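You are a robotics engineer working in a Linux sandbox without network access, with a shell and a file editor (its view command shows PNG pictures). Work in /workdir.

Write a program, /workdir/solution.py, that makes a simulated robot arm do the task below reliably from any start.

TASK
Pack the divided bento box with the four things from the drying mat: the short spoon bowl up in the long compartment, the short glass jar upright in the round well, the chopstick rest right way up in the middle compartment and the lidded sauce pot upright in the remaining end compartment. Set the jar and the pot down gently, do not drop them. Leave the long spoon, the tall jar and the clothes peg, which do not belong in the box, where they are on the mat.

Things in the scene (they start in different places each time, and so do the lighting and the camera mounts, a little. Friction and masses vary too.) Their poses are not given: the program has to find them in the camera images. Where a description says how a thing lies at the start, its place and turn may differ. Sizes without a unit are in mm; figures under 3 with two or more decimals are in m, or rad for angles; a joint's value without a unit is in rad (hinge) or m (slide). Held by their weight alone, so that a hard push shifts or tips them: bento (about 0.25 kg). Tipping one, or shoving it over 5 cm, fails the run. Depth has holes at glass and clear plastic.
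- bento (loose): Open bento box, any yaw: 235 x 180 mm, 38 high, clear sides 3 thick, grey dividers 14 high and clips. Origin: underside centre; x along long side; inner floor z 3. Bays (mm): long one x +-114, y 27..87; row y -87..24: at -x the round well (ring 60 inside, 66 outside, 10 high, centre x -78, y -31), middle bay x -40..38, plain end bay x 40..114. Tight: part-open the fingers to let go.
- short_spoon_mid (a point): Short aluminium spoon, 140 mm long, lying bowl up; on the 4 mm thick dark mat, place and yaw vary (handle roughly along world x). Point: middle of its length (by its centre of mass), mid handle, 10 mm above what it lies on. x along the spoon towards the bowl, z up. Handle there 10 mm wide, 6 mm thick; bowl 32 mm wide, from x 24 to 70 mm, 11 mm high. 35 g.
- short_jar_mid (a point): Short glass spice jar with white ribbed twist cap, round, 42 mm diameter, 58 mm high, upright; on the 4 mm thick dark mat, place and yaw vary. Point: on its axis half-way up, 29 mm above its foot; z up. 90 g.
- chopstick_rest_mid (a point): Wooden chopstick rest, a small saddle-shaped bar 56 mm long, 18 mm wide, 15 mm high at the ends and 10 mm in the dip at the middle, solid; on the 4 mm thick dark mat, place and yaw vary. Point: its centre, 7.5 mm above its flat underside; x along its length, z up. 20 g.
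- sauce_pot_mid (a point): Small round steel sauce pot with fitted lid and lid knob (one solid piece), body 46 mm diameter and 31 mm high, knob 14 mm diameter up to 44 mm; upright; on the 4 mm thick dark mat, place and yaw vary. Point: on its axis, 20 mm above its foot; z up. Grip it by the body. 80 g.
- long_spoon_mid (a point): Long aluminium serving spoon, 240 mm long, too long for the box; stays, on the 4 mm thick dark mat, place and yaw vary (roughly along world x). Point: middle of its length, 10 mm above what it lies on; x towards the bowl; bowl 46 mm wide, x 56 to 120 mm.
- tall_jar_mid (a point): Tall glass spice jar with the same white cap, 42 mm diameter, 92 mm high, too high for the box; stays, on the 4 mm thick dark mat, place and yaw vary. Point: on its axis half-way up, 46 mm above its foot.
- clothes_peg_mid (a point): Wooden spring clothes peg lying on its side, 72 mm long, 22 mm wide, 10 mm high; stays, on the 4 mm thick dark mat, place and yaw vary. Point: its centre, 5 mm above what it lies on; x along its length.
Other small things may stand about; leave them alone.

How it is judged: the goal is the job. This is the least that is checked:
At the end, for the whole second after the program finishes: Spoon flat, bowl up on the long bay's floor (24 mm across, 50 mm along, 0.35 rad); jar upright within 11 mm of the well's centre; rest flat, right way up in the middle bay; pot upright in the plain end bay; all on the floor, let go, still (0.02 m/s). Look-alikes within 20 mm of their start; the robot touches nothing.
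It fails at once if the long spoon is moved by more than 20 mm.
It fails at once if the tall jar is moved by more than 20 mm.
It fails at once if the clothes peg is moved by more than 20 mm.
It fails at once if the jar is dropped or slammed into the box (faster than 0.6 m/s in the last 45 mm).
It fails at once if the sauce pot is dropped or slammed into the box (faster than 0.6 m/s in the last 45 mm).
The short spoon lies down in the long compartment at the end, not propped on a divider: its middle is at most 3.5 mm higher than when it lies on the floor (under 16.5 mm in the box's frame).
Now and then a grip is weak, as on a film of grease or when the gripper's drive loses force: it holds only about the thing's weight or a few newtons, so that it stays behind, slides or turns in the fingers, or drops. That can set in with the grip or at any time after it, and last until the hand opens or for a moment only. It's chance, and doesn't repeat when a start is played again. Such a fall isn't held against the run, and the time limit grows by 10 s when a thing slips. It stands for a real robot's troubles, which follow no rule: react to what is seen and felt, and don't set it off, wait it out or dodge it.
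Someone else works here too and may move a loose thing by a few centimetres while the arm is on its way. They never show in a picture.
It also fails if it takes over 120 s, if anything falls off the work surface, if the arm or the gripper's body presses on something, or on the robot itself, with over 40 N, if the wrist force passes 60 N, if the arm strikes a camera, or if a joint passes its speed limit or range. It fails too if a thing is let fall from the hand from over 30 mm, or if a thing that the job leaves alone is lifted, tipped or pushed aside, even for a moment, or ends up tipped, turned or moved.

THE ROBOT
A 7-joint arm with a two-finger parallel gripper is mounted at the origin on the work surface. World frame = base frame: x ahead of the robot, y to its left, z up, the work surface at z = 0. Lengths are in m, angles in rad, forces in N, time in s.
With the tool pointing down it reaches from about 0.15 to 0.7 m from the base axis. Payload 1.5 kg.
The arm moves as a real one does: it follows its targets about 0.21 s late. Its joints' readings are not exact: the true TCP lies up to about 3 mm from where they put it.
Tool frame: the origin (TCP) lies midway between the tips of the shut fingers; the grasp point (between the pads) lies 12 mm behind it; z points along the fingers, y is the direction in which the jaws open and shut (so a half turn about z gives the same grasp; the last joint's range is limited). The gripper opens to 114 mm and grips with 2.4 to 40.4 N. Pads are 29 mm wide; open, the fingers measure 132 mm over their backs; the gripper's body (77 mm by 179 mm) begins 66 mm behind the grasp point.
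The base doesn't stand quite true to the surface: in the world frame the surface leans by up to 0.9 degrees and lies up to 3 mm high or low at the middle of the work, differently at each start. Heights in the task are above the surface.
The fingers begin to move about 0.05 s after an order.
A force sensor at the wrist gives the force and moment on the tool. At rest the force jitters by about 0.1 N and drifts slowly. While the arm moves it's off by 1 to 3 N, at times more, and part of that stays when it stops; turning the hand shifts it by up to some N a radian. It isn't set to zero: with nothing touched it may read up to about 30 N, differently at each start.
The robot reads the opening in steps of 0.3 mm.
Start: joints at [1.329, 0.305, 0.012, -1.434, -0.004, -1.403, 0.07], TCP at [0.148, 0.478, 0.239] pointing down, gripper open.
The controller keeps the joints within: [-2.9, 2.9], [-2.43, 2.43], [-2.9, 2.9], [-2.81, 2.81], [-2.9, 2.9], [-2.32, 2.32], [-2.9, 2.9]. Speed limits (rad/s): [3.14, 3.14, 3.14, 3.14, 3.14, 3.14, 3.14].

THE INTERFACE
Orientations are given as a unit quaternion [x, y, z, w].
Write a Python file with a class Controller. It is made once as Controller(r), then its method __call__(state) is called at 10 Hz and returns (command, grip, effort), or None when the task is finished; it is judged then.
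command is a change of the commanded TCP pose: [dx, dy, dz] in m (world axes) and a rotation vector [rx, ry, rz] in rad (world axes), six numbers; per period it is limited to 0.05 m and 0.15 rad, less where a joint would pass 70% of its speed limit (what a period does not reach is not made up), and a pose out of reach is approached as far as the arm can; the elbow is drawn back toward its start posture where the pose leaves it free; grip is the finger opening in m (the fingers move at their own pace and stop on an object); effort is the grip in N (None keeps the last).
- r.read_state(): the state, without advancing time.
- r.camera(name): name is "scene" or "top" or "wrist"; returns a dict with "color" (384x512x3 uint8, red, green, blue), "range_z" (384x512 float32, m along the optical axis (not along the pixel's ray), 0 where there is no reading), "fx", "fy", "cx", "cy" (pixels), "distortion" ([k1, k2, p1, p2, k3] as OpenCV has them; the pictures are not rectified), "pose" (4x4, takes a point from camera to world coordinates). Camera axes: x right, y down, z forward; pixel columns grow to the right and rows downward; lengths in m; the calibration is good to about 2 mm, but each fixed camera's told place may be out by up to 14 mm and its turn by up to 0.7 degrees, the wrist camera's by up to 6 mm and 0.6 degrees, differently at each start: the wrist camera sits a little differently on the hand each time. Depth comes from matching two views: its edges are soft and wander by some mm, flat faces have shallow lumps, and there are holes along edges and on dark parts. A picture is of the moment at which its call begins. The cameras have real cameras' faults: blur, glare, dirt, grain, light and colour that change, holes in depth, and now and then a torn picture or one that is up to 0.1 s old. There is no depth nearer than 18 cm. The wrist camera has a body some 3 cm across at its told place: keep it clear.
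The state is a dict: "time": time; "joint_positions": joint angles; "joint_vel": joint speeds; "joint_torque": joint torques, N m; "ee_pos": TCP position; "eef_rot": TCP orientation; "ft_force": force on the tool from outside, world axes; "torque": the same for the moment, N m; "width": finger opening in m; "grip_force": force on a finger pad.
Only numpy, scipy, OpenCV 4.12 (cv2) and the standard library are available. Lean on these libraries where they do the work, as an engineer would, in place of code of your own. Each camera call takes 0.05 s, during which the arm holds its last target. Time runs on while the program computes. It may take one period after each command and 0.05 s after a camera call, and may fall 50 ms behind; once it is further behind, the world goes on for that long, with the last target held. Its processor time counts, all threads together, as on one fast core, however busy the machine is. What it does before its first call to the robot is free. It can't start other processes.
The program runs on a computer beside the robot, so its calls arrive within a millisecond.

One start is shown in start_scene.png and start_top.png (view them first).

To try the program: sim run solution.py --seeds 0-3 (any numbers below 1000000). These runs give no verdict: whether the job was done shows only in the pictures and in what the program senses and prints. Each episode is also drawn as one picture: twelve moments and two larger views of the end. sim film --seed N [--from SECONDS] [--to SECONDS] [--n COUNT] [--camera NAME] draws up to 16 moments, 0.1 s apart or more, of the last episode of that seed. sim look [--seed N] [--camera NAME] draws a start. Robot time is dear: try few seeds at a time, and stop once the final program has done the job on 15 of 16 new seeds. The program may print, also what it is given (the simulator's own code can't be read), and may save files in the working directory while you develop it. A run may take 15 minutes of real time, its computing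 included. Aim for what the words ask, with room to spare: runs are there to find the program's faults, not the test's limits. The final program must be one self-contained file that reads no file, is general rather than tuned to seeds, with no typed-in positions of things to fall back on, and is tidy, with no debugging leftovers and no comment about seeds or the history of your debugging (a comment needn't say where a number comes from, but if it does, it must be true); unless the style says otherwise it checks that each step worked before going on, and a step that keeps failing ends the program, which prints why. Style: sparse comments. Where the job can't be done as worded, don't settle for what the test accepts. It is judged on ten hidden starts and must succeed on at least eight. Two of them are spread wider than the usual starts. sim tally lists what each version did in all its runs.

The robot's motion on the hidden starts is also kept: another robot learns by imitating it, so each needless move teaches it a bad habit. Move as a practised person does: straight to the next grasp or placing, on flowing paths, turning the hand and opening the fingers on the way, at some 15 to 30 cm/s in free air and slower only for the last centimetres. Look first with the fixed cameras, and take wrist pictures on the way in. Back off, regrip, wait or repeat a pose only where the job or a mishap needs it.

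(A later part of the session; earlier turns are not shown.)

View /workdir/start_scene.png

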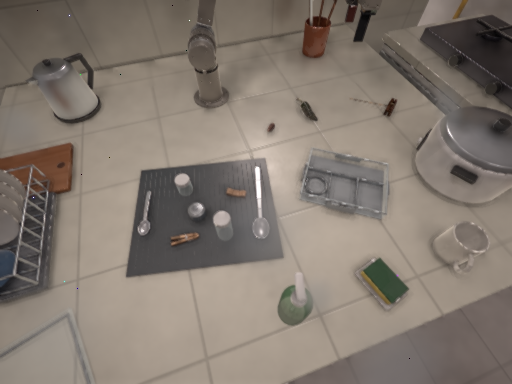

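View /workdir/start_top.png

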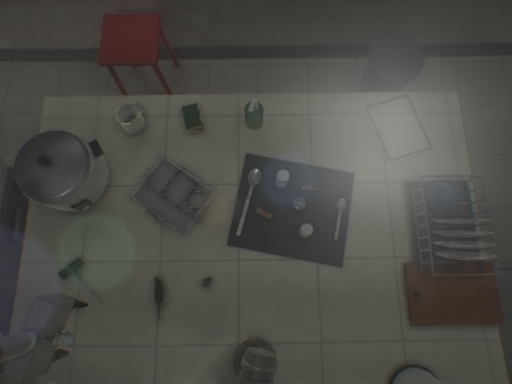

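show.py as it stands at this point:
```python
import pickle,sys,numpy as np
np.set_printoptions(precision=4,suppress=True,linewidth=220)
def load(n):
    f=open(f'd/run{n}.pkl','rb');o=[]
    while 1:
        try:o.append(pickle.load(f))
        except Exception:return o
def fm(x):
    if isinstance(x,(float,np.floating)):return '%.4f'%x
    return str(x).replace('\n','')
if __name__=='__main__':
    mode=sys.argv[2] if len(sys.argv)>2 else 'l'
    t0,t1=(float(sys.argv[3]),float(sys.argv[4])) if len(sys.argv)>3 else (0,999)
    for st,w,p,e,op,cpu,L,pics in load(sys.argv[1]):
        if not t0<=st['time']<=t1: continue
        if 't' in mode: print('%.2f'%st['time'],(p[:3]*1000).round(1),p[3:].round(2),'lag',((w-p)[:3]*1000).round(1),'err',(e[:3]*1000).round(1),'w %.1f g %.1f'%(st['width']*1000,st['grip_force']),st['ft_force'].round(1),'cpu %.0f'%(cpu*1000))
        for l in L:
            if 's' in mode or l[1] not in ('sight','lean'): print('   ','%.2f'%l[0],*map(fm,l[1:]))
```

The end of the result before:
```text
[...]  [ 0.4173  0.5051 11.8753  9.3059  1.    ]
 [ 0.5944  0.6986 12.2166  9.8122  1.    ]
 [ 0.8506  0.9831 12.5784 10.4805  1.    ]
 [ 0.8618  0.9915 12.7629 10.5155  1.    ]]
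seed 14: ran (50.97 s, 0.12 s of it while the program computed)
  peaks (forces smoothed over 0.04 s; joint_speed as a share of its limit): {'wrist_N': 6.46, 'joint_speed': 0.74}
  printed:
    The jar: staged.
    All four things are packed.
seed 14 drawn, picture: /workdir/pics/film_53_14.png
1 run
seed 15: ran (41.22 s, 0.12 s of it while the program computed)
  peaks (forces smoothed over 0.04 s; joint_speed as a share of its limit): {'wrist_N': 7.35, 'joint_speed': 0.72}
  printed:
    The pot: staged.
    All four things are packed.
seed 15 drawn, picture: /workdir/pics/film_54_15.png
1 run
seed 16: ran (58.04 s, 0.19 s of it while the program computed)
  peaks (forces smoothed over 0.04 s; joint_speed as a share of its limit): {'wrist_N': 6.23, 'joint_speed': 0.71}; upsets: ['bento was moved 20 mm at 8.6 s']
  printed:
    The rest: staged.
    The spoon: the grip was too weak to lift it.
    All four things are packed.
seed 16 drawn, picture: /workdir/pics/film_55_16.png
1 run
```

View /workdir/pics/film_53_14.png

```bash
cd /workdir; for i in 14 15 16; do echo == $i; python3 show.py $i l | cut -c1-130 | grep -v -e mount; python3 show.py $i s | grep lying | cut -c1-110| head -12; done
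```

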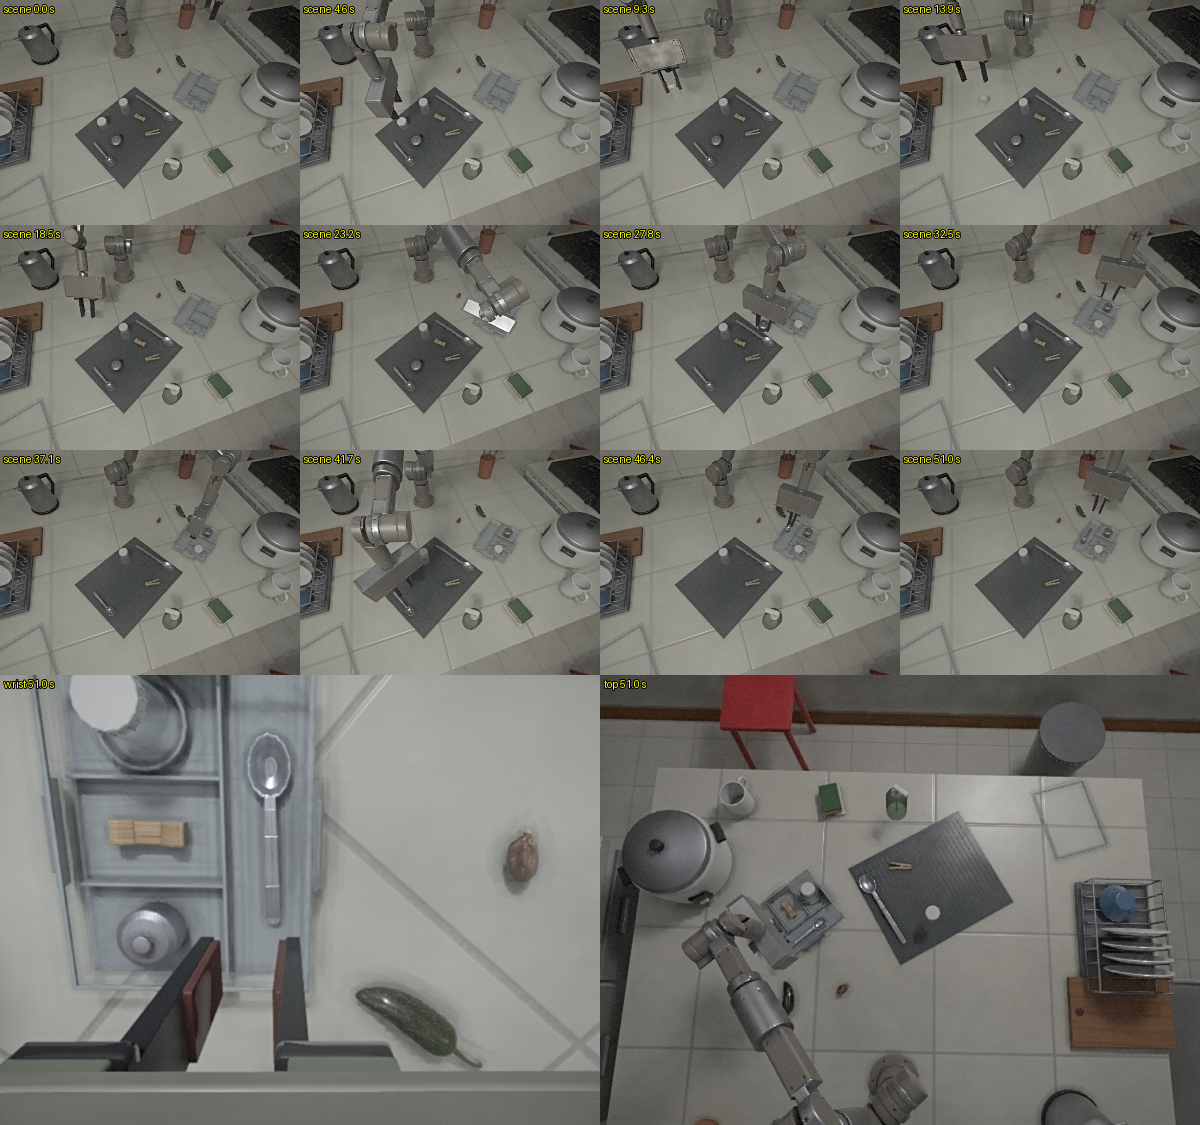

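```text
== 14
    0.52 grasp jar [0.    0.    0.029 1.309 0.    0.   ] 0.0420 0.7555 [0.0416]
    0.52 path [ 0.5246 -0.2049  0.033   1.309   0.      0.    ] 0.0000 3.9040 3.4640 4.7808 0.1550
    6.37 closed jar 0.0418 [-0.0003  0.0002 -0.0011 -0.0002  0.0006  0.0033] 14.9880 4.4264
    14.47 grasp jar [-0.0005  0.      0.0146  3.1416 -0.7854  0.    ] 0.0420 1.6229 [0.05]
    14.47 path [ 0.3602 -0.2998  0.0171 -0.4178 -0.7854  0.    ] 0.0000 1.0246 0.5846 1.9474 0.1455
    17.52 closed jar 0.0418 [ 0.001   0.0018  0.0031 -0.0048 -0.0015  0.0051] 14.9954 6.0488
    17.52 path [ 0.5276  0.2745  0.0314 -0.8701  0.7854  0.    ] 0.1853 3.1800 2.7300 4.0439 0.1530
    21.87 down jar [0.0005 0.0008 0.0022 0.0593 0.0212 0.059 ] 2.9375 0.0418
    22.07 grasp pot [0.     0.     0.013  5.4978 0.     0.    ] 0.0460 0.1832 [0.0432]
    22.07 path [ 0.6226 -0.1718  0.0198 -0.7854  0.      0.    ] 0.2835 2.5261 2.0761 3.4580 0.1508
    22.82 seat jar [-0.0048 -0.001 ] 0.0012 0.9428 0.0220
    26.12 closed pot 0.0457 [-0.0008 -0.0014 -0.0007 -0.0244 -0.0149 -0.0154] 14.9439 -0.9318
    26.12 path [ 0.443   0.3852  0.0128 -0.8774  0.      0.    ] 0.1420 3.0855 2.6355 3.8490 0.1205
    31.32 down pot [ 0.      0.0002 -0.0019  0.0004 -0.0002  0.0004] 4.1958 0.0457
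    31.52 grasp rest [0.     0.     0.0045 0.     0.     0.    ] 0.0180 1.7409 [0.023]
    31.52 path [ 0.5318 -0.0416  0.0085  0.7072  0.      0.    ] 0.2873 2.5043 2.0543 3.3928 0.1335
    32.27 seat pot [-0.0013 -0.0002] -0.0004 0.9916 0
    35.47 closed rest 0.0178 [-0.0004  0.0006 -0.0003  0.0003  0.0011  0.0014] 14.9999 1.1127
    35.47 path [0.4872 0.3323 0.0059 0.7001 0.     0.    ] 0.1391 2.0045 1.5545 2.7402 0.1067
    38.57 down rest [-0.0004  0.0004 -0.0007  0.0014 -0.0003 -0.0004] 3.3385 0.0178
    38.77 grasp spoon [0.    0.    0.005 0.    0.    0.   ] 0.0100 2.4151 [0.05]
    38.77 path [ 0.6602 -0.2417  0.0122  0.4882  0.      0.    ] 0.1753 3.1782 2.7282 4.0559 0.1357
    39.42 seat rest [ 0.0007 -0.0004] -0.0003 0.8976 0
    43.37 closed spoon 0.0099 [-0.0001  0.0002  0.     -0.0001  0.0002  0.0007] 14.9966 2.1383
    43.37 path [ 0.4196  0.2796  0.0077 -0.8932  0.      0.    ] 0.1508 3.0184 2.5684 3.8345 0.1227
    47.57 down spoon [-0.0004 -0.0012 -0.0012  0.0016  0.     -0.0035] 4.8632 0.0099
    48.82 seat spoon [-0.0001  0.0002] -0.0008 0.8653 0
    14.32 sight lying jar [ 0.3193 -0.2838] -0.3731 0.5239 0.9474 0.0384 nan 0.0020
    14.32 sight lying jar [ 0.3596 -0.2996] 2.7290 0.8025 0.9398 0.0385 nan 0.0025
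    14.47 sight lying jar [ 0.3196 -0.2828] -0.3717 0.4372 0.9323 0.0383 nan 0.0019
    14.47 sight lying jar [ 0.3599 -0.2996] 2.7185 0.7800 0.9398 0.0382 nan 0.0024
    14.52 sight lying jar [ 0.3596 -0.3003] 2.6995 0.7947 0.9323 0.0382 nan 0.0025
    14.67 sight lying jar [ 0.3596 -0.3004] 2.7375 0.7770 0.9398 0.0382 nan 0.0023
    14.82 sight lying jar [ 0.3597 -0.3003] 2.7129 0.8027 0.9398 0.0388 nan 0.0024
    14.97 sight lying jar [ 0.3596 -0.3003] 2.6995 0.8016 0.9248 0.0384 nan 0.0025
    15.12 sight lying jar [ 0.3589 -0.3006] 2.6972 0.5891 0.6541 0.0402 nan 0.0025
    15.27 sight lying jar [ 0.3582 -0.3003] 2.6887 0.2114 0.2481 0.0354 nan 0.0027
== 15
    0.52 grasp jar [0.     0.     0.029  1.0472 0.     0.    ] 0.0420 0.8290 [0.0442]
    0.52 path [0.4037 0.213  0.033  1.0472 0.     0.    ] 0.0000 1.8453 1.4053 2.7221 0.1550
    3.82 closed jar 0.0418 [ 0.0004 -0.     -0.0002 -0.0008  0.0017  0.0002] 14.9955 5.9677
    3.82 path [ 0.5436 -0.1707  0.0318  0.2912  0.      0.    ] 0.1835 2.2448 1.7948 3.2141 0.1680
    7.47 down jar [-0.0002 -0.0001 -0.0013 -0.0001  0.0002 -0.0001] 2.1884 0.0418
    7.67 grasp pot [0.     0.     0.013  0.2618 0.     0.    ] 0.0460 0.0632 [0.0194]
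    7.67 path [0.5871 0.1838 0.017  0.2618 0.     0.    ] 0.2832 2.0797 1.6297 3.0116 0.1480
    11.32 closed pot 0.0457 [-0.0001 -0.0001  0.0001  0.0002  0.0002  0.0002] 14.9936 1.2800
    18.62 grasp pot [-0.0032  0.      0.0172  3.1416 -1.0123  0.    ] 0.0450 1.3581 [0.05]
    18.62 path [ 0.3362  0.2339  0.0208 -0.5467 -1.0123  0.    ] 0.0000 1.3204 0.8804 2.2389 0.1485
    21.37 closed pot 0.0457 [ 0.0003 -0.0007  0.001   0.031  -0.0049 -0.0384] 14.9975 1.2121
    21.37 path [ 0.3963 -0.2184  0.0125  0.2871  0.5585  0.    ] 0.1765 2.4833 2.0333 3.4675 0.1508
    25.12 down pot [-0.0005  0.0019  0.0013 -0.0507  0.0002 -0.0534] 6.6341 0.0457
    25.32 grasp rest [0.     0.     0.005  1.5708 0.     0.    ] 0.0560 1.7503 [0.0187]
    25.32 path [0.5083 0.1581 0.0097 0.067  0.     0.    ] 0.2939 2.2545 1.8045 3.1394 0.1342
    26.07 seat pot [-0.0038 -0.0013] 0.0007 0.9716 0
    28.97 closed rest 0.0559 [-0.0012 -0.0002 -0.0017  0.0164 -0.0089  0.0158] 14.9967 0.2177
    28.97 path [ 0.4721 -0.1935  0.0003  0.3005  0.      0.    ] 0.1364 1.9038 1.4538 2.6395 0.1020
    30.52 seat jar [-0.0003  0.0012] 0.0024 0.9050 0.0153
    31.87 down rest [-0.0004  0.0008  0.0006 -0.0049 -0.001   0.0029] 4.5859 0.0559
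    32.07 grasp spoon [0.    0.    0.005 0.    0.    0.   ] 0.0100 1.9728 [0.0303]
    32.07 path [ 0.4397 -0.0138  0.009  -0.183   0.      0.    ] 0.3083 1.5666 1.1166 2.4443 0.1325
    32.72 seat rest [-0.0007 -0.0005] 0.0004 0.9336 0
    35.02 closed spoon 0.0099 [-0.0003 -0.0001 -0.0001  0.0001  0.0009 -0.0009] 14.9868 0.4036
    35.02 path [ 0.4968 -0.2801  0.0032  0.2907  0.      0.    ] 0.1391 1.6581 1.2081 2.3938 0.1034
    37.82 down spoon [-0.0003 -0.0005 -0.0012 -0.002  -0.0001  0.0001] 2.8939 0.0099
    39.07 seat spoon [-0.0011  0.0002] -0.0013 0.8320 0
    18.47 sight lying pot [0.3297 0.2374] -0.5333 0.7567 0.9617 0.0455 0.0104 0.0040
    18.47 sight lying pot [0.3334 0.2353] 2.6057 0.8444 0.9515 0.0458 0.0104 0.0038
    18.62 sight lying pot [0.3297 0.2378] -0.5310 0.7528 0.9592 0.0464 0.0101 0.0035
    18.62 sight lying pot [0.3335 0.2358] 2.5841 0.8470 0.9541 0.0463 0.0108 0.0033
    18.97 sight lying pot [0.3337 0.2359] 2.5956 0.8555 0.9439 0.0464 0.0104 0.0032
    19.12 sight lying pot [0.3334 0.2364] 2.6208 0.8486 0.9541 0.0460 0.0105 0.0036
    19.27 sight lying pot [0.3327 0.2367] 2.5954 0.8537 0.9260 0.0457 0.0106 0.0041
    19.42 sight lying pot [0.3324 0.237 ] 2.6160 0.6496 0.6888 0.0454 0.0107 0.0045
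    19.57 sight lying pot [0.3326 0.2378] 2.6366 0.2833 0.2934 0.0452 0.0122 0.0045
    20.17 sight lying pot [0.3331 0.237 ] 2.7455 0.1545 0.1556 0.0445 0.0106 0.0040
== 16
    0.59 grasp jar [0.    0.    0.029 1.309 0.    0.   ] 0.0420 0.6893 [0.0166]
    0.59 path [ 0.5065 -0.2273  0.033   1.309   0.      0.    ] 0.0000 3.9713 3.5313 4.8481 0.1550
    6.44 closed jar 0.0418 [-0.0005  0.0002 -0.0017 -0.0004  0.0001  0.0037] 14.9973 1.6784
    6.44 path [0.4791 0.3071 0.0303 1.9312 0.     0.    ] 0.4880 3.1657 2.7157 4.2542 0.1830
    11.14 down jar [-0.0002 -0.0001 -0.0012  0.0005  0.0003 -0.0007] 5.1886 0.0418
    11.34 grasp pot [0.     0.     0.013  1.5708 0.     0.    ] 0.0460 0.8784 [0.0356]
    11.34 path [ 0.3753 -0.3315  0.017   1.5708  0.      0.    ] 0.2699 3.5263 3.0763 4.4582 0.1480
    12.09 seat jar [0.0003 0.0001] -0.0008 0.9557 0.0090
    16.79 closed pot 0.0457 [-0.0004  0.0003 -0.0003  0.0001 -0.0017  0.0026] 15.0038 5.3973
    16.79 path [0.5852 0.1831 0.0204 2.1945 0.     0.    ] 0.1326 2.9182 2.4682 3.6539 0.1128
    20.74 down pot [ 0.     -0.0001  0.001   0.0028  0.0018 -0.0011] 5.5348 0.0457
    20.94 grasp rest [0.     0.     0.0045 0.     0.     0.    ] 0.0180 1.6406 [0.0145]
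    20.94 path [ 0.5887 -0.2563  0.0158  1.303   0.      0.    ] 0.2860 2.4636 2.0136 3.3521 0.1408
    21.69 seat pot [-0.      0.0003] 0.0004 0.9703 0
    25.24 closed rest 0.0178 [-0.0001  0.0001  0.0002 -0.      0.0001  0.0009] 15.0000 2.3331
    32.64 grasp rest [-0.     -0.0072  0.0166  1.5708  1.0123  0.    ] 0.0560 4.7441 [0.0151]
    32.64 path [ 0.4011  0.0555  0.0226 -0.2939  1.0123  0.    ] 0.0000 2.1935 1.7535 3.0151 0.1370
    36.19 closed rest 0.0556 [-0.0012  0.0001  0.0001  0.0087  0.0077  0.0094] 15.0230 4.8694
    36.19 path [ 0.5446  0.2361  0.0175  2.1931 -0.5585  0.    ] 0.1353 4.0239 3.5739 4.7596 0.1113
    41.94 down rest [ 0.0003  0.0001 -0.006  -0.0007 -0.0011 -0.0012] 2.5602 0.0556
    42.14 grasp spoon [0.    0.    0.005 0.    0.    0.   ] 0.0100 4.0890 [0.0377]
    42.14 path [ 0.4743 -0.0616  0.0134 -0.095   0.      0.    ] 0.1689 3.2286 2.7786 4.1062 0.1369
    42.79 seat rest [0.0003 0.0001] -0.0001 0.8986 0
    46.84 closed spoon 0.0099 [-0.0009 -0.0006 -0.0017  0.0007  0.0046 -0.    ] 14.9939 1.0698
    46.84 path [ 0.6141  0.2913  0.0101 -0.9583  0.      0.    ] 0.1391 2.0516 1.6016 2.7873 0.1118
    49.24 grasp spoon [0.    0.    0.005 0.    0.    0.   ] 0.0100 1.8393 [0.0351]
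    49.24 path [ 0.4721 -0.0645  0.0152 -0.0592  0.      0.    ] 0.0000 0.6519 0.4057 1.7334 0.1387
    51.54 closed spoon 0.0095 [-0.0006  0.      0.     -0.0001  0.0014 -0.0001] 14.9981 0.7202
    51.54 path [ 0.6142  0.2911  0.0118 -0.9583  0.      0.    ] 0.1392 2.0537 1.6037 2.7895 0.1118
    54.64 down spoon [ 0.0003 -0.0001  0.0002  0.0007 -0.0015  0.0001] 3.9024 0.0095
    55.89 seat spoon [ 0.0004 -0.0004] -0.0000 0.8390 0
    32.49 sight lying rest [0.4052 0.0539] 1.2684 0.6700 0.9006 0.0176 nan 0.0059
    32.49 sight lying rest [0.4079 0.0533] 4.4189 0.7996 0.9766 0.0175 nan 0.0060
    32.64 sight lying rest [0.4055 0.0541] 1.2828 0.6796 0.9006 0.0176 nan 0.0060
    32.64 sight lying rest [0.408  0.0535] 4.4182 0.8254 0.9298 0.0177 nan 0.0059
    33.79 sight lying rest [0.4089 0.0542] 4.4036 0.9131 0.9883 0.0179 nan 0.0047
    33.94 sight lying rest [0.4096 0.0543] 4.3953 0.8956 0.9825 0.0180 nan 0.0044
    34.09 sight lying rest [0.4101 0.0534] 4.4037 0.8799 0.9766 0.0176 nan 0.0042
    34.24 sight lying rest [0.4101 0.0533] 4.3943 0.8646 0.9532 0.0178 nan 0.0040
    34.39 sight lying rest [0.4107 0.0526] 4.3898 0.8281 0.9591 0.0174 nan 0.0039
    34.54 sight lying rest [0.4111 0.0528] 4.3595 0.7680 0.9532 0.0177 nan 0.0035
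    34.69 sight lying rest [0.4112 0.0519] 4.3651 0.7359 0.9415 0.0177 nan 0.0031
    34.84 sight lying rest [0.4124 0.0515] 4.5278 0.6844 0.9415 0.0175 nan 0.0031
```

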